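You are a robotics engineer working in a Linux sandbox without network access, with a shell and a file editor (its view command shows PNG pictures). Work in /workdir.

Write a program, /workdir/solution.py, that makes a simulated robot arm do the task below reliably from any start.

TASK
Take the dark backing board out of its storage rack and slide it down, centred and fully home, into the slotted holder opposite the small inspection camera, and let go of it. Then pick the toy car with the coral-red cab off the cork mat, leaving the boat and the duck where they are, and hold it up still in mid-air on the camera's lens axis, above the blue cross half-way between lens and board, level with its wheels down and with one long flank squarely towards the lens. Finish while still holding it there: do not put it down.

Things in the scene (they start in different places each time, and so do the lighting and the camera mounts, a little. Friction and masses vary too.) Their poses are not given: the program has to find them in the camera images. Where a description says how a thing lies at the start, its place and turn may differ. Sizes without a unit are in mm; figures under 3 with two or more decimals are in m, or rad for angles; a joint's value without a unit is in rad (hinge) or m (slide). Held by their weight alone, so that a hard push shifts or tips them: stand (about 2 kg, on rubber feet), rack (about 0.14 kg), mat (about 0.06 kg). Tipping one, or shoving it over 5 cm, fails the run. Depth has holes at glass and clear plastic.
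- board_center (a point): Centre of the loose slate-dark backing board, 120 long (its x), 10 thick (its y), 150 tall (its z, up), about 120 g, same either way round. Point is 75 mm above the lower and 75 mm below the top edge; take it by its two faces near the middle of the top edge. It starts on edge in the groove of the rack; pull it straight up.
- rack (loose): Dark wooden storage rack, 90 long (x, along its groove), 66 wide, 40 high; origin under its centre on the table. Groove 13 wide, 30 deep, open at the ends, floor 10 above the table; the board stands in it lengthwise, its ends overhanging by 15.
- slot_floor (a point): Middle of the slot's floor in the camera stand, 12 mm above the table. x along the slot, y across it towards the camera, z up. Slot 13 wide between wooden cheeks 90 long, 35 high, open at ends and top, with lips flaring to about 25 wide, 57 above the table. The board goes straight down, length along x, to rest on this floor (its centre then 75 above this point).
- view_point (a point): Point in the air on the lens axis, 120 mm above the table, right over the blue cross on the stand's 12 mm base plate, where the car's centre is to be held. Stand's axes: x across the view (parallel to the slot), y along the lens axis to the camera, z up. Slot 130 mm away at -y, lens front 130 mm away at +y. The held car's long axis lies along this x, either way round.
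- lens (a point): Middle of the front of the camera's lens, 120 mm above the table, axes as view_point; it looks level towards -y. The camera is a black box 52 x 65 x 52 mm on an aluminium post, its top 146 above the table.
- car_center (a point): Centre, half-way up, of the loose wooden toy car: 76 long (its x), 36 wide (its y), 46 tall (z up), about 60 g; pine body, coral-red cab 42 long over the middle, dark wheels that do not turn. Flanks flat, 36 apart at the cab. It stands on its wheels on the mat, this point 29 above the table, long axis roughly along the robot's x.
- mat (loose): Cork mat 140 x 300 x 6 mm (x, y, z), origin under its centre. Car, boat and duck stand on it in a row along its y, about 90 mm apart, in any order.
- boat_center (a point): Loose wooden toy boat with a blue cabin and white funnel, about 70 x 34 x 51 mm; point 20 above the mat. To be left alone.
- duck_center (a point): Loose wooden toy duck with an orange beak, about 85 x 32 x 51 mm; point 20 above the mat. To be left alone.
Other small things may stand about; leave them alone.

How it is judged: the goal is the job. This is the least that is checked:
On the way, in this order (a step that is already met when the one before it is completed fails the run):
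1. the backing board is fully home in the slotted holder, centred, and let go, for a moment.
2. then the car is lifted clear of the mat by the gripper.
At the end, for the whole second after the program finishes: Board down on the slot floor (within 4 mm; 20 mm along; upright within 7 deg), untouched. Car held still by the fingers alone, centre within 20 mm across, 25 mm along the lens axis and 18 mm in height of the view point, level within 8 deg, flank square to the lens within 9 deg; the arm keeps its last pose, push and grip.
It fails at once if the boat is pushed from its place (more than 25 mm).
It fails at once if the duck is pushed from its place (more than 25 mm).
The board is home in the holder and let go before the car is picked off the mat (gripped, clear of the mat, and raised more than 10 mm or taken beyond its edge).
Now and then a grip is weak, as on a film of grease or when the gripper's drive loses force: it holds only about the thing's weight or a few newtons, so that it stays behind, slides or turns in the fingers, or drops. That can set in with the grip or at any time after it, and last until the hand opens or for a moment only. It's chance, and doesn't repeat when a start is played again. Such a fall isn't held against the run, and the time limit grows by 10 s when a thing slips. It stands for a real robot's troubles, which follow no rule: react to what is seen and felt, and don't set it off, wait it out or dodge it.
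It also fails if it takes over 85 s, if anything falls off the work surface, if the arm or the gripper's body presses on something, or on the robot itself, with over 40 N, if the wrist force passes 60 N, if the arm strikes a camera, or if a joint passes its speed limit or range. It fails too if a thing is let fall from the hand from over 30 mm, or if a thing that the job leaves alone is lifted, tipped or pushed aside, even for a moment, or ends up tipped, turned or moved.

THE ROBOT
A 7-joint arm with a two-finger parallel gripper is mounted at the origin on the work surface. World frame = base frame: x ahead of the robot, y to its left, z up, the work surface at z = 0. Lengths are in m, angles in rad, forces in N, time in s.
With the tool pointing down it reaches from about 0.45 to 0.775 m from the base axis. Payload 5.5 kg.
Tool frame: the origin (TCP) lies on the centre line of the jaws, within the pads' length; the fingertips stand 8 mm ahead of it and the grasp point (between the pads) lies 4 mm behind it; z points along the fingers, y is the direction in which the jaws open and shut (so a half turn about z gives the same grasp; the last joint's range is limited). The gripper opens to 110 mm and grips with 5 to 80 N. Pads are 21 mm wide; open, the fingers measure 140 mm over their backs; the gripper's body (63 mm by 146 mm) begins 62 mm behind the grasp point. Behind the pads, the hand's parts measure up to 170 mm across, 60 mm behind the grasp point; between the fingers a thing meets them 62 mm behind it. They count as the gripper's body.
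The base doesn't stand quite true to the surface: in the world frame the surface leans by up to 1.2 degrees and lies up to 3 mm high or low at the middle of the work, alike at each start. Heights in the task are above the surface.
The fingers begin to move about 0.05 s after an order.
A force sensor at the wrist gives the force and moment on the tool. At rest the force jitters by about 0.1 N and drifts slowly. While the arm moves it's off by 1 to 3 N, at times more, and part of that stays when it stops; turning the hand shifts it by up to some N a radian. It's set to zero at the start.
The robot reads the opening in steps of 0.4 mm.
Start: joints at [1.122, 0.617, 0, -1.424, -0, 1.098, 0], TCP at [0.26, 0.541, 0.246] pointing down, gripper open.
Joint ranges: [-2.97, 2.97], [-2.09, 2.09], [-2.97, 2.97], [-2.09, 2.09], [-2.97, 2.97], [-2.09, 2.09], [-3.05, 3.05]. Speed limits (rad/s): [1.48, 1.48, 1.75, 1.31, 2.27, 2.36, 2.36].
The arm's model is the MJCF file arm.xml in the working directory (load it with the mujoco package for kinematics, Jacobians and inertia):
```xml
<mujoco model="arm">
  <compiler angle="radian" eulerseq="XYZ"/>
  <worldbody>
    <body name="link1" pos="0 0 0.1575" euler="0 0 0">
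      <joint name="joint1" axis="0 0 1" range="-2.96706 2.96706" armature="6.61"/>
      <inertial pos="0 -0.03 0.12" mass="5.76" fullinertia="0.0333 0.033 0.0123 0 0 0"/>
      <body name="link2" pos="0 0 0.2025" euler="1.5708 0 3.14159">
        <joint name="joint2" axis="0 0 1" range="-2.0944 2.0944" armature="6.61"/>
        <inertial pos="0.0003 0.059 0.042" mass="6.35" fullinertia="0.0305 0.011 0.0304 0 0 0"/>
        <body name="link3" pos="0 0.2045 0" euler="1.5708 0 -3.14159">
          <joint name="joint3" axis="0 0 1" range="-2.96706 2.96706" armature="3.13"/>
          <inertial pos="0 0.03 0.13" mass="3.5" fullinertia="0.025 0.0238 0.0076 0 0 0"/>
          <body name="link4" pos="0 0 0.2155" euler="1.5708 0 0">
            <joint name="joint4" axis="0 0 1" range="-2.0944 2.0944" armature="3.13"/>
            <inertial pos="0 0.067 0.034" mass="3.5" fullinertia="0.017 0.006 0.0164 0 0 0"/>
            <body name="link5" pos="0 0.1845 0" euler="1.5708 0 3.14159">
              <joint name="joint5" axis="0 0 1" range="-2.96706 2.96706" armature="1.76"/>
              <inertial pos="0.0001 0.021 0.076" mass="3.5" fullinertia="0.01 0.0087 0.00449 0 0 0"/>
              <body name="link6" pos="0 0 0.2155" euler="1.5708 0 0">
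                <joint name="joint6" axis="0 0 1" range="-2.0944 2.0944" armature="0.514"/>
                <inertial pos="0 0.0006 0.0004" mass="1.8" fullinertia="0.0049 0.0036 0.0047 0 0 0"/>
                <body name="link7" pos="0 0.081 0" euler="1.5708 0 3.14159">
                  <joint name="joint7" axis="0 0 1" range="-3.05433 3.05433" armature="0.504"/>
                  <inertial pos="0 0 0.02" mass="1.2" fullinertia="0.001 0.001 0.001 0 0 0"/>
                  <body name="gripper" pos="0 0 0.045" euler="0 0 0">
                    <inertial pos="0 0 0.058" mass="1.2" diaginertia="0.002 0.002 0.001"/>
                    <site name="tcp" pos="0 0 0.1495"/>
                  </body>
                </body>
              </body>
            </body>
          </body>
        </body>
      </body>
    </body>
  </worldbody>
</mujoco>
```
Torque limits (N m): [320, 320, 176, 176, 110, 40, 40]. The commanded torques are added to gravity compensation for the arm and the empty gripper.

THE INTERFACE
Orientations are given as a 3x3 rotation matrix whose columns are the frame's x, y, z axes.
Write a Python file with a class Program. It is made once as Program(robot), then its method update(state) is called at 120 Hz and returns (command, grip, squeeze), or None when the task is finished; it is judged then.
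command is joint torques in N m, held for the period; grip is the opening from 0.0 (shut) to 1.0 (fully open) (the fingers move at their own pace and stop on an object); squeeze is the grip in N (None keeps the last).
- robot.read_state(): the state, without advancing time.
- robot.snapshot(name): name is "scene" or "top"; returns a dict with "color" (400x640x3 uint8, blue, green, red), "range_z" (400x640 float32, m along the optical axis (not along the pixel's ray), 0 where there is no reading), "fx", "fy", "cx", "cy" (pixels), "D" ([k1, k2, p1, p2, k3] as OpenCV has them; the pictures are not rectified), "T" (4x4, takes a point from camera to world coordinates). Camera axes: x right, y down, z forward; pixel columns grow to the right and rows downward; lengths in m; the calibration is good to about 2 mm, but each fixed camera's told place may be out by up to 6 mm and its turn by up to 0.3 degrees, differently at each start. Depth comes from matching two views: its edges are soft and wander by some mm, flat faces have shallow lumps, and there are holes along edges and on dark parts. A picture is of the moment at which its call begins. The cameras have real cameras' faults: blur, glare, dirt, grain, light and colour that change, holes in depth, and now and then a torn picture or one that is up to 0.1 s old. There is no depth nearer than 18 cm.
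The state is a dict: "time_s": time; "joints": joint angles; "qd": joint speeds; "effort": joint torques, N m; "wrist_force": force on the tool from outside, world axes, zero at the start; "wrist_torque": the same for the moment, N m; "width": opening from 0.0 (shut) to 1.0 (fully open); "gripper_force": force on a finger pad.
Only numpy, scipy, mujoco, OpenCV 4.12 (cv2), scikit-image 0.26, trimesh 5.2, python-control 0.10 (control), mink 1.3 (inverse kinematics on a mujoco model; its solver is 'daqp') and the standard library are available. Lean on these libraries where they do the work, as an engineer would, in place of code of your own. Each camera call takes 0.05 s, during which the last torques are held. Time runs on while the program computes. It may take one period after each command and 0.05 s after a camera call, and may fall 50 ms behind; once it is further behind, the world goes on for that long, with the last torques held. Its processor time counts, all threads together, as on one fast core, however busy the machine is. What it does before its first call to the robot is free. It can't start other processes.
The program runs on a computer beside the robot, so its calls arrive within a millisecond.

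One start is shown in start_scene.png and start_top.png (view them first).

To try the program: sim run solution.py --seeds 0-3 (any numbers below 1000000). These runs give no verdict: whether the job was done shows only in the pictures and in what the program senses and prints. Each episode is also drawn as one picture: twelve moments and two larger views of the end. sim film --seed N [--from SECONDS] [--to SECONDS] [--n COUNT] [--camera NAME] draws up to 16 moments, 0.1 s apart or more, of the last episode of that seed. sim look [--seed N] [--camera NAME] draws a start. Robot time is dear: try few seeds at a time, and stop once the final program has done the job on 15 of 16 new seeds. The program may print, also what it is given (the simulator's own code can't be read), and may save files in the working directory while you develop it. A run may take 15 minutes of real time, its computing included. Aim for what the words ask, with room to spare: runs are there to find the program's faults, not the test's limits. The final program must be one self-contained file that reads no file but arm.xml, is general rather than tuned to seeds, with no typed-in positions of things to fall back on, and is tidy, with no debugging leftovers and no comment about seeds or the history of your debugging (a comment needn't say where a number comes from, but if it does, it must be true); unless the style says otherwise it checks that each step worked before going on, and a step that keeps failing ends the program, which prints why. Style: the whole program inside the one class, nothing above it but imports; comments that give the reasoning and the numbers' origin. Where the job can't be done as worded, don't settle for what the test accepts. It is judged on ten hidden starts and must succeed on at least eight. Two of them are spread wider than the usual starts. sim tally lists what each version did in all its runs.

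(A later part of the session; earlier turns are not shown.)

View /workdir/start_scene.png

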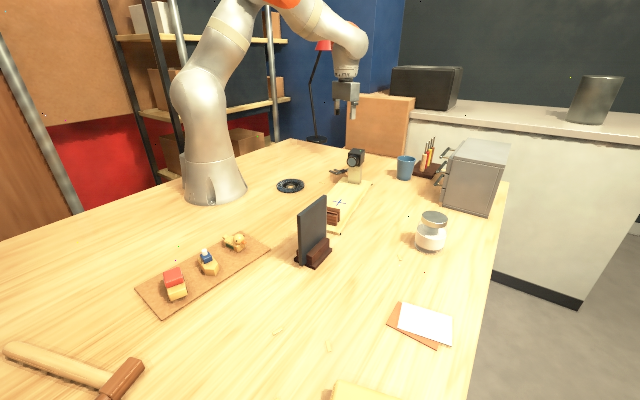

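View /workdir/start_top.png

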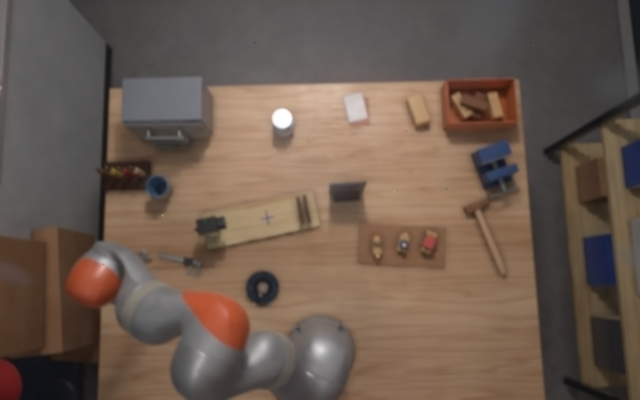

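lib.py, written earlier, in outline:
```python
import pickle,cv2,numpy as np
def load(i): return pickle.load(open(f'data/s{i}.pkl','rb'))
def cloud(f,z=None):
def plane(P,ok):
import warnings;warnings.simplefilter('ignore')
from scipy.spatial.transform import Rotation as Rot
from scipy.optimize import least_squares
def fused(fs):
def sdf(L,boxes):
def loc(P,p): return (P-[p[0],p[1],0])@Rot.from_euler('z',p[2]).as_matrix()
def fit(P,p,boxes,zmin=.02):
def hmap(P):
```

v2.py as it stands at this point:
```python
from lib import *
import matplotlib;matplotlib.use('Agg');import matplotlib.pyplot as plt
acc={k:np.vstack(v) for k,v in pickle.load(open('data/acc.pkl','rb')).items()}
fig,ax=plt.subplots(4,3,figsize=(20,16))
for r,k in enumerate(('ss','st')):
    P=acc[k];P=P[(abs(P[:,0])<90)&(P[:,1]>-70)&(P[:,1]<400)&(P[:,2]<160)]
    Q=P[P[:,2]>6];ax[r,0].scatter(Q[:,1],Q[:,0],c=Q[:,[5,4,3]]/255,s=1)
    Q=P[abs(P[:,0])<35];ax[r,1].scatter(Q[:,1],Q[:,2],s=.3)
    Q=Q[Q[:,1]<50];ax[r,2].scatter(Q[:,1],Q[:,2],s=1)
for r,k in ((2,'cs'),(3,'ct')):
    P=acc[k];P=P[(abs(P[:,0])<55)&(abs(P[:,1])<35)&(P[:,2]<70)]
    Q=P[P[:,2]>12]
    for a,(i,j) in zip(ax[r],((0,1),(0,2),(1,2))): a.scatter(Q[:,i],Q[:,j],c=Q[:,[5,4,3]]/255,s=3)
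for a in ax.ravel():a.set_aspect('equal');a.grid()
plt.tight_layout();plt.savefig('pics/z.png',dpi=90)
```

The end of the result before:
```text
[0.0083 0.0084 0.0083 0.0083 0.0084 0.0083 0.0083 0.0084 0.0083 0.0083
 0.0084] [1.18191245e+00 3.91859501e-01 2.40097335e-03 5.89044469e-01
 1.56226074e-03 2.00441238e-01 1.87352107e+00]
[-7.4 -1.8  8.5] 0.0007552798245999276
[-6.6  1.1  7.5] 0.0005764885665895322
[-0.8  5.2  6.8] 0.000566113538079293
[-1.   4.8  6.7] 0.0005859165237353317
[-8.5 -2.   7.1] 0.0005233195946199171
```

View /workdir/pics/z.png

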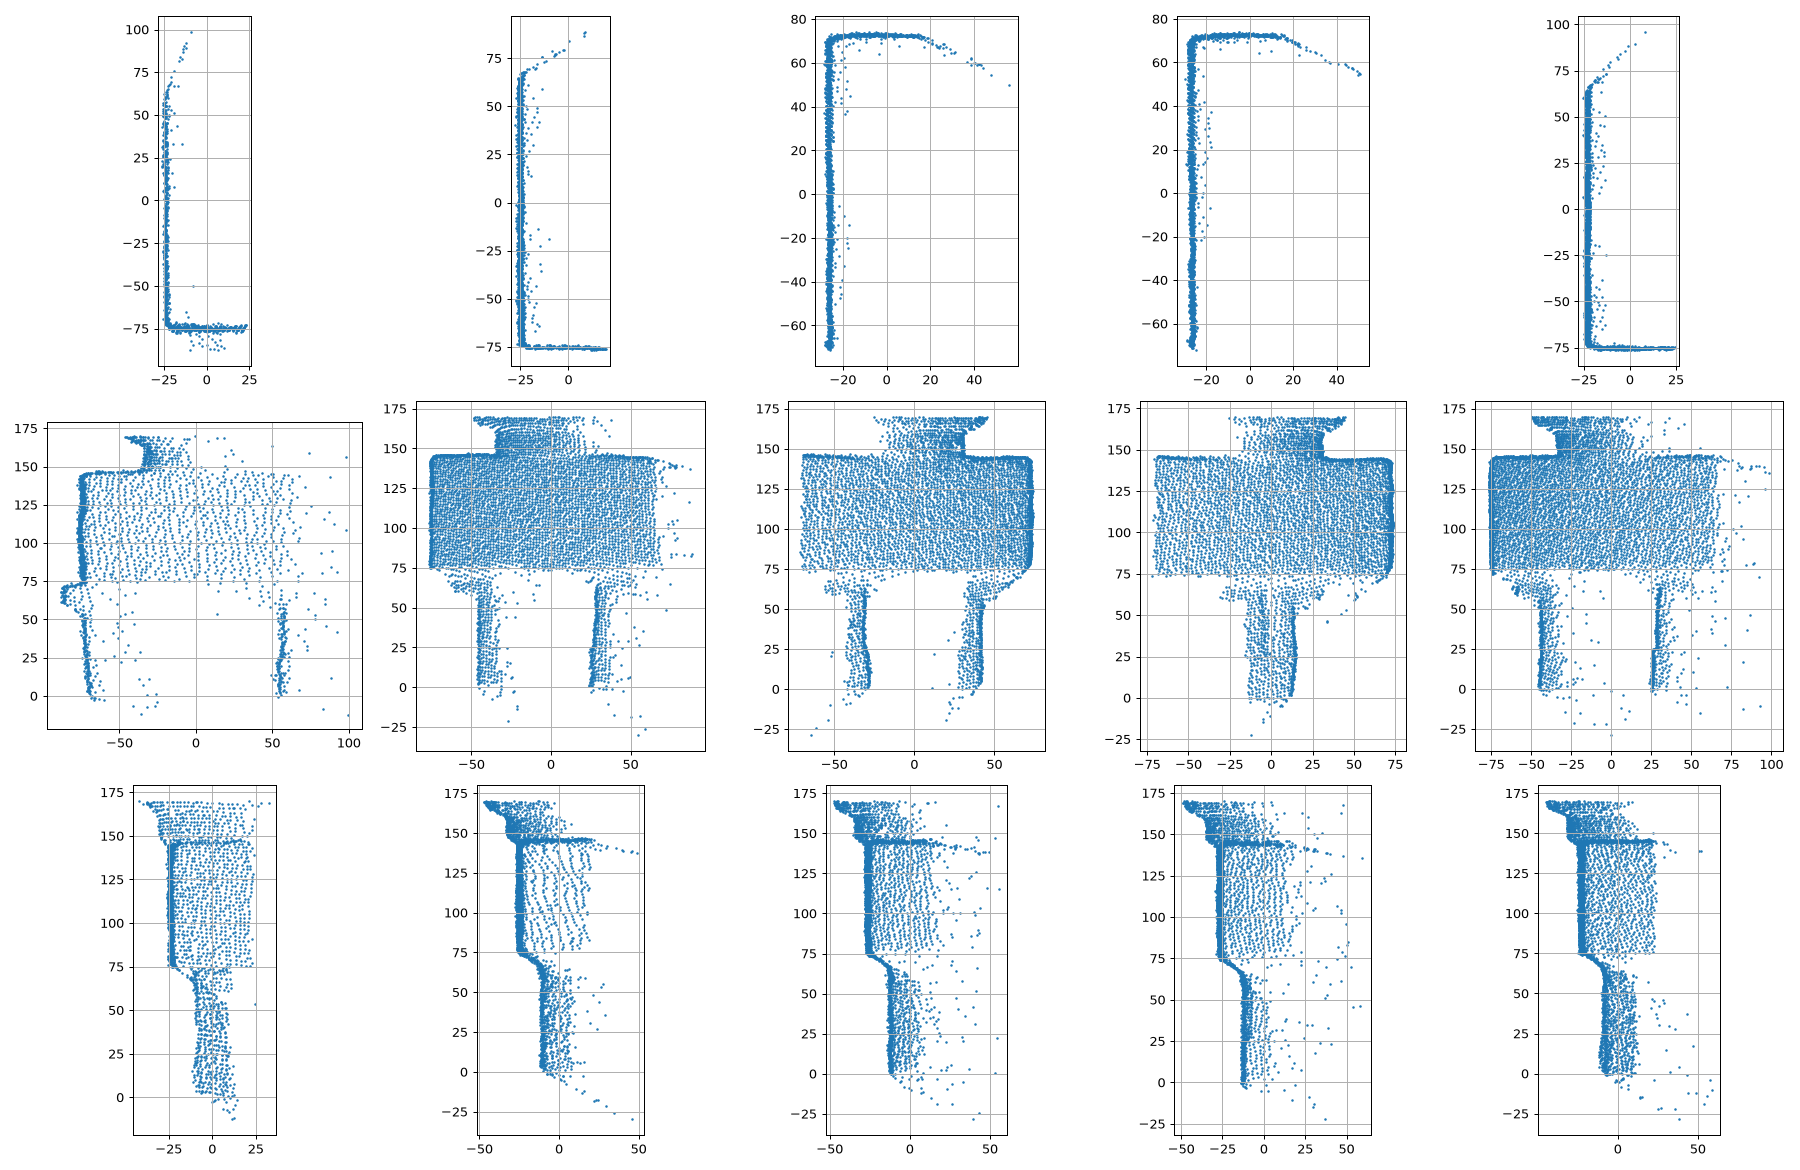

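```bash
cd /workdir; cat > solution.py <<'E'
import cv2
import mink
import mujoco
import numpy as np
from scipy import ndimage
from scipy.optimize import least_squares
from scipy.spatial.transform import Rotation


class Program:
    """Moves the backing board into its holder, then holds the toy car before the lens.

    The job is one generator that yields once per control period; update() servos the arm to
    the tool pose it leaves in self.target. Poses are 4x4 matrices in the table frame: z = 0 is
    the surface, x and y are as the scene camera sees them. Looking at the gripper ties that
    frame to the robot, which cancels the error in the camera's told place.
    """

    class Failure(Exception):
        """A step cannot be done; the message says why."""

    # Shapes are unions of boxes (x0, x1, y0, y1, z0, z1), written in mm. Sizes are the task's,
    # apart from these, measured in depth pictures: the stand's plate, post, lens barrel and
    # cheek thickness, the height of the car's bonnet, the gripper housing's depth and height.
    BOARD = np.array([[-60, 60, -5, 5, -75, 75]]) / 1e3
    CAR = np.array([[-38, 38, -18, 18, -19, 5], [-21, 21, -18, 18, 5, 23]]) / 1e3
    STAND = np.array([                      # origin on the table under the middle of the slot
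        [-45, 45, -18.5, 18.5, 12, 54],     # holder
        [-65, 65, -45, 355, 0, 12],         # plate
        [-22, 22, 298, 335, 12, 94],        # post
        [-26, 26, 280, 345, 94, 146],       # camera
        [-16, 16, 260, 280, 104, 136]]) / 1e3   # lens barrel
    HOUSING = np.array([[-25, 25, -73, 73, -138.5, -66]]) / 1e3     # in the tool frame
    SLOT_FLOOR, LIP_TOP = 0.012, 0.057
    VIEW_POINT = (0.0, 0.130, 0.120)        # in the stand's frame
    MAX_OPENING = 0.110

    DT = 1 / 120
    TRAVEL_Z = 0.235    # empty fingertips pass 65 mm over the tallest thing, the board
    CELL = 0.004        # plan-view grid, about one pixel of the top camera
    TRIES = 4
    SQUEEZE = 40.0      # some 30 times the board's weight, and harmless to wood

    # ------------------------------------------------------------------ control loop

    def __init__(self, robot):
        self.model = mujoco.MjModel.from_xml_path("arm.xml")
        self.model.opt.gravity[:] = 0       # the robot compensates gravity itself
        self.model.opt.disableflags |= mujoco.mjtDisableBit.mjDSBL_CONSTRAINT
        self.data = mujoco.MjData(self.model)
        self.ik = mink.Configuration(self.model)
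        self.tool_task = mink.FrameTask("tcp", "site", 1.0, 0.3, lm_damping=1e-3)
        # The spare degree of freedom is used to keep joint 3 at zero, so the elbow stays up.
        self.elbow_task = mink.PostureTask(self.model, cost=[0, 0, 0.02, 0, 0, 0, 0])
        self.elbow_task.set_target(np.zeros(7))
        self.limits = [mink.ConfigurationLimit(self.model, min_distance_from_limits=0.015)]
        # 85 % of the joints' speed limits, to leave room for the servo's corrections.
        self.top_speed = 0.85 * np.array([1.48, 1.48, 1.75, 1.31, 2.27, 2.36, 2.36])

        self.robot = robot
        self.state = robot.read_state()
        self.ik.update(self.state["joints"])
        self.speed, self.accel, self.bias = np.zeros(7), np.zeros(7), np.zeros(7)
        self.force = np.zeros(3)
        self.table = np.eye(4)              # table frame -> world
        self.target = self.tool_in_world(self.state["joints"])
        self.opening, self.squeeze = self.MAX_OPENING, self.SQUEEZE
        self.busy = False
        self.cameras = {}
        self.steps = self.job()

    def update(self, state):
        self.state = state
        self.force += 0.3 * (state["wrist_force"] - self.force)
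        try:
            next(self.steps)
        except StopIteration:
            return None
        except self.Failure as why:
            print(f"Gave up at {self.now():.1f} s: {why}")
            return None
        return self.servo(), self.opening / self.MAX_OPENING, self.squeeze

    def servo(self):
        """One step of inverse kinematics, tracked by computed torque with a PID correction."""
        before = self.ik.q.copy()
        self.tool_task.set_target(mink.SE3.from_matrix(self.target))
        speed = mink.solve_ik(self.ik, [self.tool_task, self.elbow_task], self.DT, "daqp",
                              damping=1e-6, limits=self.limits)
        speed /= max(1.0, np.max(np.abs(speed) / self.top_speed))
        self.ik.integrate_inplace(speed, self.DT)
        self.accel += 0.4 * (np.clip((speed - self.speed) / self.DT, -12, 12) - self.accel)
        self.speed = speed

        # While pictures are taken and fitted a torque is held for up to about 0.15 s, which only
        # a soft loop survives; the integral term is frozen then.
        omega = 6.0 if self.busy else 25.0
        error = before - self.state["joints"]
        if not self.busy:
            self.bias += 3.0 * omega ** 2 * error * self.DT
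        self.data.qpos[:], self.data.qvel[:] = self.state["joints"], speed
        self.data.qacc[:] = (self.accel + self.bias + omega ** 2 * error
                             + 1.6 * omega * (speed - self.state["qd"]))
        mujoco.mj_inverse(self.model, self.data)
        return self.data.qfrc_inverse.copy()

    def now(self):
        return self.state["time_s"]

    def say(self, text):
        print(f"{self.now():5.1f} s  {text}")

    def width(self):
        return self.state["width"] * self.MAX_OPENING

    # ------------------------------------------------------------------ geometry

    @staticmethod
    def pose(position=(0, 0, 0), yaw=0.0, pitch=0.0, roll=0.0):
        pose = np.eye(4)
        pose[:3, :3] = Rotation.from_euler("ZYX", [yaw, pitch, roll]).as_matrix()
        pose[:3, 3] = position
        return pose

    @staticmethod
    def local(points, pose):
        return (points - pose[:3, 3]) @ pose[:3, :3]

    @staticmethod
    def at_height(pose, z):
        pose = pose.copy()
        pose[2, 3] = z
        return pose

    @staticmethod
    def gap(a, b):
        """Distance and angle between two poses."""
        turn = Rotation.from_matrix(a[:3, :3].T @ b[:3, :3]).magnitude()
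        return np.linalg.norm(a[:3, 3] - b[:3, 3]), turn

    @staticmethod
    def distance(points, shape):
        """Signed distance of points from a union of boxes."""
        out = np.maximum(shape[:, 0::2, None] - points.T, points.T - shape[:, 1::2, None])
        outside = np.sqrt((np.maximum(out, 0) ** 2).sum(1))
        return (outside + np.minimum(out.max(1), 0)).min(0)

    def tool_in_world(self, joints):
        self.data.qpos[:] = joints
        mujoco.mj_kinematics(self.model, self.data)
        pose = np.eye(4)
        pose[:3, :3], pose[:3, 3] = self.data.site_xmat[0].reshape(3, 3), self.data.site_xpos[0]
        return pose

    def tool(self):
        return np.linalg.inv(self.table) @ self.tool_in_world(self.state["joints"])

    def aim(self):
        return np.linalg.inv(self.table) @ self.target

    def hand_shape(self):
        """Housing and fingers (21 wide, 15 thick, tips 8 ahead) at the present opening."""
        w = self.width() / 2
        return np.vstack([self.HOUSING, [-0.0105, 0.0105, w, w + 0.015, -0.066, 0.008],
                          [-0.0105, 0.0105, -w - 0.015, -w, -0.066, 0.008]])

    # ------------------------------------------------------------------ motion

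    def wait(self, seconds):
        end = self.now() + seconds
        while self.now() < end:
            yield

    @staticmethod
    def polar(pose):
        """Radius, bearing and height of a tool pose, and its attitude relative to the bearing."""
        bearing = np.arctan2(pose[1, 3], pose[0, 3])
        turn = Rotation.from_matrix(pose[:3, :3] @ np.diag([-1.0, 1, -1]))
        yaw, pitch, roll = (Rotation.from_euler("z", -bearing) * turn).as_euler("ZYX")
        return np.array([np.hypot(*pose[:2, 3]), bearing, pose[2, 3], yaw, pitch, roll])

    def move(self, *goals, speed=0.3, stop=None):
        """Moves the tool through poses, rounding the corners; returns False if stop() ends it.

        Legs are minimum-jerk arcs about the base, as a chord would cut into the zone the arm
        cannot reach. Each leg starts when the one before it has 6 % of its way left.
        """
        points = np.array([self.polar(pose) for pose in (self.aim(), *goals)])
        legs = np.diff(points, axis=0)
        length = np.linalg.norm(legs[:, :3] * [1, points[:, 0].max(), 1], axis=1)
        # Peak speed is 1.9 times the mean: these keep the joints under 3/4 of their limits and
        # the acceleration under 2 m/s^2.
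        spans = np.max([length / speed, np.sqrt(3 * length) + 0.05, np.abs(legs[:, 1]) / 0.55,
                        np.abs(legs[:, 3:]).max(1) / 0.9], axis=0)
        starts = np.r_[0, np.cumsum(0.8 * spans[:-1])]
        for t in np.arange(0, (starts + spans).max() + self.DT, self.DT):
            if stop and stop():
                yield from self.brake()
                return False
            u = np.clip((t - starts) / spans, 0, 1)
            r, bearing, z, yaw, pitch, roll = points[0] + u ** 3 * (10 - 15 * u + 6 * u * u) @ legs
            goal = self.pose((r * np.cos(bearing), r * np.sin(bearing), z), bearing + yaw, pitch, roll)
            self.target = self.table @ goal @ np.diag([-1.0, 1, -1, 1])
            yield
        yield from self.wait(0.05)
        miss, turn = self.gap(self.tool(), goals[-1])
        if miss > 0.008 or turn > 0.05:
            raise self.Failure(f"the arm cannot reach its goal ({miss * 1e3:.0f} mm short)")
        return True

    def brake(self):
        joints, speed = self.ik.q.copy(), self.speed.copy()
        for share in np.linspace(1, 0, 2 + int(np.abs(speed).max() * 25)):
            joints += share * speed * self.DT
            self.target = self.tool_in_world(joints)
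            yield

    def press_down(self, depth, speed, limit, give=None):
        """Lowers the tool by up to depth, and returns True if it meets limit newtons first.

        Along the direction give it yields to side forces, so that a chamfer can guide it.
        """
        yield from self.wait(0.1)
        zero = self.force.copy()            # the sensor's offset changes with the hand's pose
        up, rate, gone = self.table[:3, 2], 0.0, 0.0
        while gone < depth:
            force = self.force - zero
            if force @ up > limit:
                return True
            rate = min(rate + 0.4 * self.DT, speed, 0.006 + np.sqrt(0.4 * (depth - gone)))
            step = rate * self.DT * np.clip(1.3 - force @ up / limit, 0.3, 1)
            gone += step
            self.target[:3, 3] -= step * up
            if give is not None:
                side = force @ give         # under 1.5 N is within the sensor's error
                self.target[:3, 3] += give * 0.003 * (side - np.clip(side, -1.5, 1.5)) * self.DT
            yield
        return False

    def open_hand(self, opening):
        self.opening = opening
        end = self.now() + 1.0
        while self.width() < opening - 0.003:
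            if self.now() > end:
                raise self.Failure("the fingers do not open")
            yield

    def close_hand(self, thickness):
        """Closes gently, so as not to bat the thing aside; True if it has that thickness."""
        self.opening, self.squeeze = self.width(), self.SQUEEZE
        while self.opening > max(thickness - 0.004, 0):
            self.opening = max(self.opening - 0.06 * self.DT, 0)
            yield
        self.opening = 0.0
        yield from self.wait(0.3)
        return abs(self.width() - thickness) < 0.004

    def plan_grasp(self, start, goal, height):
        """Returns the tool's pose in a thing's frame, jaws across its y, and the goal pose.

        The grasp point is height above the centre. Of the half turns of hand and thing, that
        with the least wrist turn is taken, and the hand leans about the jaws' axis only if the
        wrist would otherwise be too near or too far: 0.42 to 0.80 m from the shoulder keeps
        the elbow inside its range and short of straight.
        """
        options = []
        for lean in np.radians([0, 6, -6, 12, -12, 18, -18]):
            for half_turn in (0, np.pi):
                grasp = (self.pose((0, 0, height), half_turn, np.pi + lean)
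                         @ self.pose((0, 0, 0.004)))
                for end in (goal, goal @ self.pose(yaw=np.pi)):
                    tools = [start @ grasp, end @ grasp]
                    reach = np.array([np.linalg.norm(t[:3, 3] - 0.2755 * t[:3, 2] - [0, 0, 0.36])
                                      for t in tools])
                    strain = np.maximum(np.maximum(0.42 - reach, reach - 0.80), 0).sum()
                    yaws = np.array([self.polar(t)[3] for t in (self.aim(), *tools)])
                    cost = (1e3 * strain + 10 * abs(lean) + 0.3 * abs(yaws[1] - yaws[0])
                            + abs(yaws[2] - yaws[1]) + 100 * (np.abs(yaws[1:]).max() > 2.8))
                    options.append((cost, grasp, end))
        return min(options, key=lambda option: option[0])[1:]

    # ------------------------------------------------------------------ seeing

    def think(self, work, *args):
        """Runs a slow call with the arm at rest under the soft servo."""
        self.busy = True
        yield
        result = work(*args)
        yield
        self.busy = False
        return result

    def look(self, name="scene"):
        """A view made from three pictures, so that a torn one is outvoted."""
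        yield from self.wait(0.12)          # a picture may be 0.1 s old
        shots = []
        for _ in range(3):
            shots.append((yield from self.think(self.robot.snapshot, name)))
        return (yield from self.think(self.make_view, name, shots))

    def make_view(self, name, shots):
        def middle(a, b, c):
            return np.maximum(np.minimum(a, b), np.minimum(np.maximum(a, b), c))

        depth = middle(*(shot["range_z"] for shot in shots))
        if name not in self.cameras:
            self.cameras[name] = self.level_camera(shots[0], depth)
        camera = self.cameras[name]
        # Soft depth edges leave streaks along the line of sight: drop what is seen at a slope
        # of over 4 (76 degrees), which includes the rims of holes.
        slope = np.hypot(*np.gradient(depth)) * shots[0]["fx"]
        points = (camera["rays"] * depth[..., None]).reshape(-1, 3) + camera["eye"]
        colour = middle(*(shot["color"] for shot in shots)).reshape(-1, 3)
        inside = ((depth.ravel() > 0) & (points[:, 2] > -0.02) & (points[:, 2] < 0.45)
                  & (points[:, 0] > 0.1) & (points[:, 0] < 0.95) & (np.abs(points[:, 1]) < 0.7))
        keep = np.flatnonzero(inside & (slope < 4 * depth).ravel())
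        return dict(camera, depth=depth, points=points[keep], colour=colour[keep])

    def level_camera(self, shot, depth):
        """Pixel rays and eye point in the table frame, from the table's plane in one view."""
        matrix = np.array([[shot["fx"], 0, shot["cx"]], [0, shot["fy"], shot["cy"]], [0, 0, 1]])
        size = depth.shape[::-1]
        x, y = cv2.initInverseRectificationMap(matrix, shot["D"], np.eye(3), np.eye(3), size,
                                               cv2.CV_32FC1)
        rays, told = np.dstack([x, y, np.ones_like(x)]), shot["T"]
        points = (rays * depth[..., None])[::3, ::3].reshape(-1, 3) @ told[:3, :3].T + told[:3, 3]
        radius = np.hypot(points[:, 0], points[:, 1])
        points = points[(points[:, 0] > 0.2) & (radius < 0.85) & (np.abs(points[:, 2]) < 0.03)]
        if len(points) < 500:
            raise self.Failure("a camera does not see the table")
        terms, flat = np.c_[points[:, :2], np.ones(len(points))], slice(None)
        for band in (0.010, 0.005, 0.004, 0.003, 0.003):
            plane = np.linalg.lstsq(terms[flat], points[flat, 2], rcond=None)[0]
            flat = np.abs(terms @ plane - points[:, 2]) < band
        pose = np.linalg.inv(self.plane_frame(plane)) @ told
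        return dict(plane=plane, pose=pose, matrix=matrix, eye=pose[:3, 3].astype("f4"),
                    rays=rays @ pose[:3, :3].T.astype("f4"))

    def plane_frame(self, plane):
        return self.pose((0, 0, plane[2]), pitch=-np.arctan(plane[0]), roll=np.arctan(plane[1]))

    def near(self, points, shape, pose, margin):
        """The points within margin of a shape's surface."""
        span = np.linalg.norm(np.abs(shape).max(0).reshape(3, 2).max(1)) + margin
        points = points[np.abs(points[:, 1] - pose[1, 3]) < span]
        points = points[np.abs(points[:, 0] - pose[0, 3]) < span]
        return points[self.distance(self.local(points, pose), shape) < margin]

    def fit(self, points, shape, pose, free, gates=(0.015, 0.005)):
        """Moves a shape onto points. Of its own axes, free names the shifts (xyz) and turns (XYZ)."""
        index = ["xyzXYZ".index(axis) for axis in free]

        def step(values):
            full, change = np.zeros(6), np.eye(4)
            full[index] = values
            change[:3, 3] = full[:3]
            change[:3, :3] = cv2.Rodrigues(10 * full[3:])[0]    # turns as arcs at 0.1 m
            return change

        for gate in gates:
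            close = self.local(self.near(points, shape, pose, gate), pose)
            if len(close) < 20:
                break
            close = close[::1 + len(close) // 1200]
            # The small pull towards the guess holds any direction that the points leave free.
            found = least_squares(
                lambda v: np.r_[self.distance(self.local(close, step(v)), shape), 0.3 * v],
                np.zeros(len(index)), loss="cauchy", f_scale=gate / 3, x_scale=0.003,
                ftol=1e-3, max_nfev=12)
            pose = pose @ step(found.x)
        return pose

    def agreement(self, view, shape, pose, tolerance=0.007):
        """Of the pixels a shape would fill, the share that show it; hidden ones don't count.

        Returns 0 if fewer than a fifth of them can be seen.
        """
        bounds = np.c_[shape[:, 0::2].min(0), shape[:, 1::2].max(0)]
        corners = np.array(np.meshgrid(*bounds)).reshape(3, -1).T @ pose[:3, :3].T + pose[:3, 3]
        pixels = self.local(corners, view["pose"]) @ view["matrix"].T
        pixels = np.maximum(pixels[:, :2] / pixels[:, 2:], 0).astype(int)
        (u0, v0), (u1, v1) = pixels.min(0), pixels.max(0) + 1
        rays = view["rays"][v0:v1, u0:u1].reshape(-1, 3) @ pose[:3, :3]
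        depth, eye = view["depth"][v0:v1, u0:u1].ravel(), self.local(view["eye"], pose)
        hit = np.full(len(rays), np.inf)
        for box in shape:
            a, b = (box[0::2] - eye) / rays, (box[1::2] - eye) / rays
            enter, leave = np.minimum(a, b).max(1), np.maximum(a, b).min(1)
            hit = np.where(enter < leave, np.minimum(hit, enter), hit)
        on = np.abs(self.distance(eye + rays * depth[:, None], shape)) < tolerance
        filled = np.isfinite(hit)
        shown, through = (filled & on).sum(), (filled & ~on & (depth > hit)).sum()
        return shown / (shown + through) if shown > filled.sum() / 5 else 0.0

    def blobs(self, points):
        """Index arrays of the groups of points that touch in plan view."""
        if not len(points):
            return []
        cells = ((points[:, :2] - points[:, :2].min(0)) / self.CELL).astype(int)
        grid = np.zeros(cells.max(0) + 1, bool)
        grid[tuple(cells.T)] = True
        labels = ndimage.label(ndimage.maximum_filter(grid, 2), np.ones((3, 3)))[0][tuple(cells.T)]
        return [np.flatnonzero(labels == k) for k in np.flatnonzero(np.bincount(labels) >= 12)]

    def tall_things(self, view):
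        """Centre, length, width and yaw of things about as tall as the board or the camera."""
        points = view["points"]
        points = points[(points[:, 2] > 0.11) & (points[:, 2] < 0.18)]
        for blob in self.blobs(points):
            centre, (a, b), angle = cv2.minAreaRect(points[blob, :2].astype("f4"))
            yield np.array(centre), max(a, b), min(a, b), np.radians(angle + 90 * (b > a))

    def find_stand(self, top):
        """Swings the stand's height profile round each camera-sized thing in the top view."""
        heights = top["eye"][2] + top["rays"][..., 2] * top["depth"]
        x, y = (g.ravel() for g in np.meshgrid(np.arange(-0.08, 0.081, 0.01),
                                               np.arange(-0.06, 0.25, 0.008)))
        covers = [(x > b[0]) & (x < b[1]) & (y > b[2]) & (y < b[3]) for b in self.STAND]
        profile = np.max(np.array(covers) * self.STAND[:, 5:], axis=0)
        samples, back = np.c_[x, y, np.minimum(profile, 0.04)], self.pose((0, -0.305, 0))
        best = (np.inf, None)
        for centre, length, width, _ in self.tall_things(top):
            if not (0.04 < length < 0.12 and 0.025 < width < 0.08):
                continue
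            for yaw in np.radians(np.arange(0, 360, 3)):
                pose = self.pose((*centre, 0), yaw) @ back
                pixels = self.local(samples, np.linalg.inv(pose) @ top["pose"]) @ top["matrix"].T
                seen = ndimage.map_coordinates(heights, pixels.T[1::-1] / pixels[:, 2], order=0)
                misfit = np.minimum(np.abs(seen - samples[:, 2]), 0.02).mean()
                if misfit < best[0]:
                    best = (misfit, pose)
        return best[1] if best[0] < 0.007 else None

    def fit_stand(self, view, guess):
        points = view["points"][view["points"][:, 2] > 0.004]
        points = points[self.distance(self.local(points, guess), self.STAND[1:2]) < 0.15]
        # The plate's top says nothing about x, y or yaw.
        points = points[(points[:, 2] < 0.009) | (points[:, 2] > 0.017)]
        return self.fit(points, self.STAND, guess, "xyZ", (0.025, 0.010, 0.005))

    def find_board(self, scene, *others):
        """The pose of the board standing free, found by its size and checked in the scene view."""
        points = scene["points"][scene["points"][:, 2] > 0.065]     # above rack and holder
        for view in (scene, *others):
            for centre, length, width, yaw in self.tall_things(view):
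                if not (0.085 < length < 0.15 and width < 0.04):
                    continue
                pose = self.pose((*centre, 0.086), yaw)
                pose = self.fit(points, self.BOARD, pose, "xyZ", (0.025, 0.008))
                pose = self.fit_board(points, pose, "xyzXYZ")
                if self.agreement(scene, self.BOARD, pose) > 0.8:
                    return pose
        return None

    def fit_board(self, points, guess, free):
        """Fits the board, then centres it lengthwise between its seen ends, which blur alike."""
        pose = self.fit(points, self.BOARD, guess, free, (0.02, 0.005))
        along = self.local(self.near(points, self.BOARD, pose, 0.005), pose)[:, 0]
        if len(along) > 100:
            ends = np.percentile(along, [1, 99])
            if ends[1] - ends[0] > 0.105:
                pose = pose @ self.pose((ends.mean(), 0, 0))
        return pose

    def without_hand(self, view):
        points = view["points"][view["points"][:, 2] > 0.015]
        points = points[np.linalg.norm(points[:, :2] - self.tool()[:2, 3], axis=1) < 0.15]
        return points[self.distance(self.local(points, self.tool()), self.hand_shape()) > 0.004]

    def calibrate(self, view):
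        """Shifts the table frame so that the gripper is seen where the joints put it."""
        tool, shape = self.tool(), self.hand_shape()
        seen = self.fit(view["points"], shape, tool, "xyz", (0.018, 0.008, 0.004))
        shift = seen[:3, 3] - tool[:3, 3]
        if np.linalg.norm(shift) > 0.02 or self.agreement(view, self.HOUSING, seen) < 0.8:
            return False
        self.table = self.table @ self.pose(-shift)
        return True

    def find_car(self, view):
        """Tries the car's shape on the low things in view, reddest first."""
        low = (view["points"][:, 2] > 0.028) & (view["points"][:, 2] < 0.1)
        points, (blue, green, red) = view["points"][low], view["colour"][low].T.astype(float)
        # Coral is red over equal green and blue; pine and orange have more green than blue.
        coral = (red - green - np.abs(green - blue)) / (red + green + blue + 60)
        blobs = [b for b in self.blobs(points)
                 if 0.03 < np.ptp(points[b, :2], axis=0).max() < 0.11 and points[b, 2].max() < 0.09]
        blobs.sort(key=lambda b: -np.percentile(coral[b], 75))
        above = view["points"][view["points"][:, 2] > 0.016]
        for blob in blobs[:4]:
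            roof = points[blob][points[blob, 2] > points[blob, 2].max() - 0.008]
            guess = self.pose((*roof[:, :2].mean(0), np.median(roof[:, 2]) - 0.023))
            close = self.near(above, self.CAR, guess, 0.03)
            turns = [guess @ self.pose(yaw=yaw) for yaw in np.radians(np.arange(-90, 90, 15))]
            pose = min(turns, key=lambda p: np.minimum(
                np.abs(self.distance(self.local(close, p), self.CAR)), 0.008).sum())
            pose = self.fit(close, self.CAR, pose, "xyzZ", (0.012, 0.006, 0.004))
            if self.agreement(view, self.CAR, pose, 0.004) > 0.75:
                return pose
        return None

    # ------------------------------------------------------------------ the job

    def job(self):
        board = yield from self.survey()
        yield from self.mount_board(board)
        yield from self.present_car()

    def survey(self):
        """Finds the table and the stand, and returns the board's pose."""
        for _ in range(self.TRIES):
            top, scene = (yield from self.look("top")), (yield from self.look())
            # The two cameras' tilt errors are independent, so their mean plane is the better one.
            self.table = self.plane_frame((top["plane"] + scene["plane"]) / 2)
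            guess = yield from self.think(self.find_stand, top)
            board = yield from self.think(self.find_board, scene, top)
            if guess is not None and board is not None:
                self.stand = yield from self.think(self.fit_stand, scene, guess)
                return board
        raise self.Failure("cannot find the " + ("stand" if guess is None else "board"))

    def held_pose(self, shape, expected, free):
        """Looks for a thing in the hand near its expected pose; returns the view and its pose."""
        view = yield from self.look()
        points = yield from self.think(self.without_hand, view)
        if shape is self.BOARD:
            pose = yield from self.think(self.fit_board, points, expected, free)
        else:
            pose = yield from self.think(self.fit, points, shape, expected, free, (0.02, 0.008, 0.004))
        self.say(f"held {np.round(self.local(pose[:3, 3], expected)*1e3,1)} {np.degrees(self.gap(pose,expected)[1]):.1f} {self.agreement(view, shape, pose):.2f}")
        return view, pose

    def mount_board(self, board):
        home = self.stand @ self.pose((0, 0, self.SLOT_FLOOR + 0.075))
        yaw = np.arctan2(board[1, 0], board[0, 0])
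        start = self.pose(board[:3, 3], yaw)
        grasp, goal = self.plan_grasp(start, home, 0.040)
        self.opening = 0.05
        yield from self.move(self.at_height(start @ grasp, 0.2), speed=0.4)
        view = yield from self.look()
        t0 = self.table.copy()
        ok = yield from self.think(self.calibrate, view)
        self.say(f"cal {ok} {(self.table-t0)[:3,3]*1e3} table {self.table@[.55,0,0,1]} board {board[:3]}")
        yield from self.move(self.at_height(start @ grasp, 0.175))
        yield from self.press_down(0.175 - (start @ grasp)[2, 3], 0.08, 8)
        ok = yield from self.close_hand(0.010)
        self.say(f"grip {ok} {self.width()} {self.state['gripper_force']}")
        inv = np.linalg.inv
        z = self.aim()[2, 3]
        yield from self.move(self.at_height(self.aim(), z + 0.02))
        yield from self.held_pose(self.BOARD, self.tool() @ inv(grasp), "xyzY")
        yield from self.move(self.at_height(self.aim(), z + 0.075), self.at_height(goal @ grasp, z + 0.075))
        view, seen = yield from self.held_pose(self.BOARD, self.tool() @ inv(grasp), "xyzY")
        old = self.stand
        self.stand = yield from self.think(self.fit_stand, view, self.stand)
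        self.say(f"stand moved {self.local(self.stand[:3,3], old)*1e3}")
        goal = self.stand @ inv(old) @ goal
        grasp = inv(seen) @ self.tool()
        tool = goal @ grasp
        yield from self.move(self.at_height(tool, tool[2, 3] + 0.053))
        give = (self.table @ goal)[:3, 1]
        hit = yield from self.press_down(0.047, 0.035, 8, give)
        if not hit:
            hit = yield from self.press_down(0.012, 0.012, 5, give)
        self.say(f"hit {hit} {self.local((self.tool() @ inv(grasp))[:3,3], goal)*1e3}")
        yield from self.held_pose(self.BOARD, goal, "xyzY")
        yield from self.open_hand(0.04)
        yield from self.move(self.at_height(self.aim(), self.TRAVEL_Z))
        yield from self.held_pose(self.BOARD, goal, "xyzXYZ")

    def present_car(self):
        view = yield from self.look()
        car = yield from self.think(self.find_car, view)
        if car is None:
            raise self.Failure("no car")
        self.say(f"car {car[:3,3]}")
        inv = np.linalg.inv
        grasp, goal = self.plan_grasp(car, self.stand @ self.pose(self.VIEW_POINT), 0.005)
        tool = car @ grasp
        self.opening = 0.056
        yield from self.move(self.at_height(tool, self.TRAVEL_Z), self.at_height(tool, 0.08))
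        hit = yield from self.press_down(0.08 - tool[2, 3], 0.06, 5)
        ok = yield from self.close_hand(0.036)
        self.say(f"grip {hit} {ok} {self.width()} {self.state['gripper_force']}")
        yield from self.move(self.at_height(tool, tool[2, 3] + 0.02))
        yield from self.held_pose(self.CAR, self.tool() @ inv(grasp), "xyzY")
        yield from self.move(self.at_height(tool, 0.225), self.at_height(goal @ grasp, 0.225), goal @ grasp)
        yield from self.held_pose(self.CAR, self.tool() @ inv(grasp), "xyzY")
        yield from self.wait(0.3)
E
cat > off.py <<'E'
from lib import *
import time,sys
from solution import Program
class R:
    def __init__(s,d):s.d=d
    def read_state(s):return s.d['st']
def f(p): return None if p is None else np.r_[p[:3,3]*1e3,Rot.from_matrix(p[:3,:3]).as_euler('ZYX',degrees=True)].round(1)
np.set_printoptions(suppress=True,linewidth=200)
if __name__=='__main__':
  acc=[]
  for i in range(12):
    d=load(i);p=Program(R(d));ts=[]
    def T(fn,*a):
        t=time.process_time();r=fn(*a);ts.append(int((time.process_time()-t)*1e3));return r
    top=T(p.make_view,'top',d['top'][:3]);sc=T(p.make_view,'scene',d['scene'][:3]);sc=T(p.make_view,'scene',d['scene'][:3])
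    g=T(p.find_stand,top);st=T(p.fit_stand,sc,g);b=T(p.find_board,sc,top);c=T(p.find_car,sc)
    # cross by colour on plane z=12
    P=sc['eye']+sc['rays']*((.012-sc['eye'][2])/sc['rays'][...,2:]);L=p.local(P,st);col=np.mean([x['color'] for x in d['scene']],0)
    m=(abs(L[...,0])<.035)&(abs(L[...,1]-.13)<.035);w=(col[...,0]/col[...,2])[m];w=np.maximum(w-np.median(w)-.08,0)
    print(i,ts,'\n  stand',f(st),f(np.linalg.inv(st)@g)[[0,1,3]],round(p.agreement(sc,p.STAND,st),2),'cross',(w@L[m]/w.sum()*1e3).round(1)[:2],'\n  board',f(b),b is not None and round(p.agreement(sc,p.BOARD,b),2),'car',f(c),c is not None and round(p.agreement(sc,p.CAR,c,.004),2))
    acc.append(p.local(sc['points'],st)*1e3)
  import matplotlib;matplotlib.use('Agg');import matplotlib.pyplot as plt
  P=np.vstack(acc);P=P[(abs(P[:,0])<90)&(P[:,1]>-70)&(P[:,1]<380)&(P[:,2]<160)]
  fig,ax=plt.subplots(4,1,figsize=(18,18))
  for a,(lo,hi) in zip(ax,((4,9),(18,45),(55,85),(100,140))):
    Q=P[(P[:,2]>lo)&(P[:,2]<hi)];a.scatter(Q[:,1],Q[:,0],s=2);a.set_xlim(-70,380);a.set_xticks(np.arange(-70,380,10));a.grid()
  plt.tight_layout();plt.savefig('pics/z.png',dpi=90)
E
OMP_NUM_THREADS=1 OPENBLAS_NUM_THREADS=1 python off.py
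```

View /workdir/pics/z.png

```text
0 [72, 71, 12, 20, 43, 26, 31] 
  stand [445.  -57.3   0.  -14.2   0.    0. ] [-0.4  2.6 -0.8] 0.96 cross [ -3.9 127.8] 
  board [ 578.  -141.3   84.8  107.5    0.    -0. ] 0.98 car [ 405.4 -418.1   29.2    9.     0.     0. ] 0.94
1 [74, 73, 11, 22, 39, 33, 36] 
  stand [501.3 115.2   0.   12.9   0.    0. ] [ 4.6 12.   2.1] 0.99 cross [ -0.5 128.9] 
  board [ 592.  -299.4   85.    82.5   -0.1   -0.1] 0.99 car [ 410.2 -215.9   28.   -19.1    0.     0. ] 0.88
2 [108, 100, 11, 20, 40, 31, 20] 
  stand [443.8 146.7   0.  -12.    0.    0. ] [ 8.5 -1.6 -0. ] 0.98 cross [ -1.6 130.7] 
  board [ 574.8 -223.7   84.6   70.8    0.3    0.1] 0.99 car [432.6 -68.3  27.   -4.8   0.    0. ] 0.92
3 [163, 98, 11, 20, 37, 28, 25] 
  stand [478.6  37.1   0.   -6.7   0.    0. ] [ 1.2 -8.3  0.7] 0.97 cross [ -1.3 130.6] 
  board [ 615.1 -184.5   85.1   59.8    0.7    0.4] 0.99 car [ 432.6 -198.4   27.7   19.5    0.     0. ] 0.93
4 [134, 97, 11, 19, 45, 27, 24] 
  stand [528.2  52.    0.  -12.1   0.    0. ] [-3.3 -0.7  0.1] 0.98 cross [ -1.4 130.4] 
  board [ 625.3 -224.3   84.6   96.8   -0.2   -0.3] 0.98 car [ 450.5 -164.    28.7    6.5    0.     0. ] 0.91
5 [133, 89, 10, 20, 35, 30, 29] 
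  stand [483.6 100.1   0.   -6.2   0.    0. ] [2.  0.8 0.2] 0.98 cross [ -2.4 128.7] 
  board [ 651.4 -249.8   84.6   80.8    0.2   -0.5] 0.99 car [ 426.9 -306.8   28.5   10.7    0.     0. ] 0.93
6 [131, 98, 11, 19, 32, 26, 25] 
  stand [480.8  31.3   0.   -3.4   0.    0. ] [ 1.1 -7.8  0.4] 0.97 cross [ -7.3 128.8] 
  board [609.1 -78.   84.2  71.6   0.1  -0.1] 0.99 car [ 380.  -247.4   28.5  -13.8    0.     0. ] 0.95
7 [136, 85, 10, 19, 30, 26, 27] 
  stand [488.1 136.9   0.   -8.3   0.    0. ] [-7.7 -3.  -0.7] 0.97 cross [  0.7 129.8] 
  board [563.4 -63.9  84.9 100.8   0.5  -0.8] 0.95 car [ 417.  -113.3   27.8    1.     0.     0. ] 0.9
8 [127, 98, 10, 19, 45, 33, 31] 
  stand [558.6 102.3   0.    2.8   0.    0. ] [-7.8  1.2  0.2] 0.98 cross [  0.  130.8] 
  board [ 670.4 -237.8   84.2   58.6    0.2   -0.2] 1.0 car [ 527.8 -330.    29.    11.5    0.     0. ] 0.91
9 [130, 101, 10, 20, 52, 29, 30] 
  stand [593.3  67.4   0.    7.9   0.    0. ] [17.   0.3  1.1] 0.99 cross [  1.7 128.7] 
  board [589.4 -78.7  84.4  89.1  -0.1   0.1] 0.99 car [ 469.2 -292.1   28.4    6.9    0.     0. ] 0.94
10 [145, 90, 11, 21, 41, 28, 33] 
  stand [544.4 -16.    0.  -10.4   0.    0. ] [ 0.5 -5.2  1.4] 0.98 cross [ -1.2 129.5] 
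  board [ 646.8 -153.7   84.7  108.    -1.1    0.4] 0.97 car [ 488.5 -399.3   29.    35.7    0.     0. ] 0.91
11 [124, 100, 11, 20, 46, 28, 22] 
  stand [412.1 136.6   0.  -13.7   0.    0. ] [ 5.6 -1.5  1.7] 0.97 cross [ -0.8 129.3] 
  board [ 590.8 -228.6   85.3   52.7    0.3    0. ] 1.0 car [ 430.2 -136.9   30.    58.4    0.     0. ] 0.82
```

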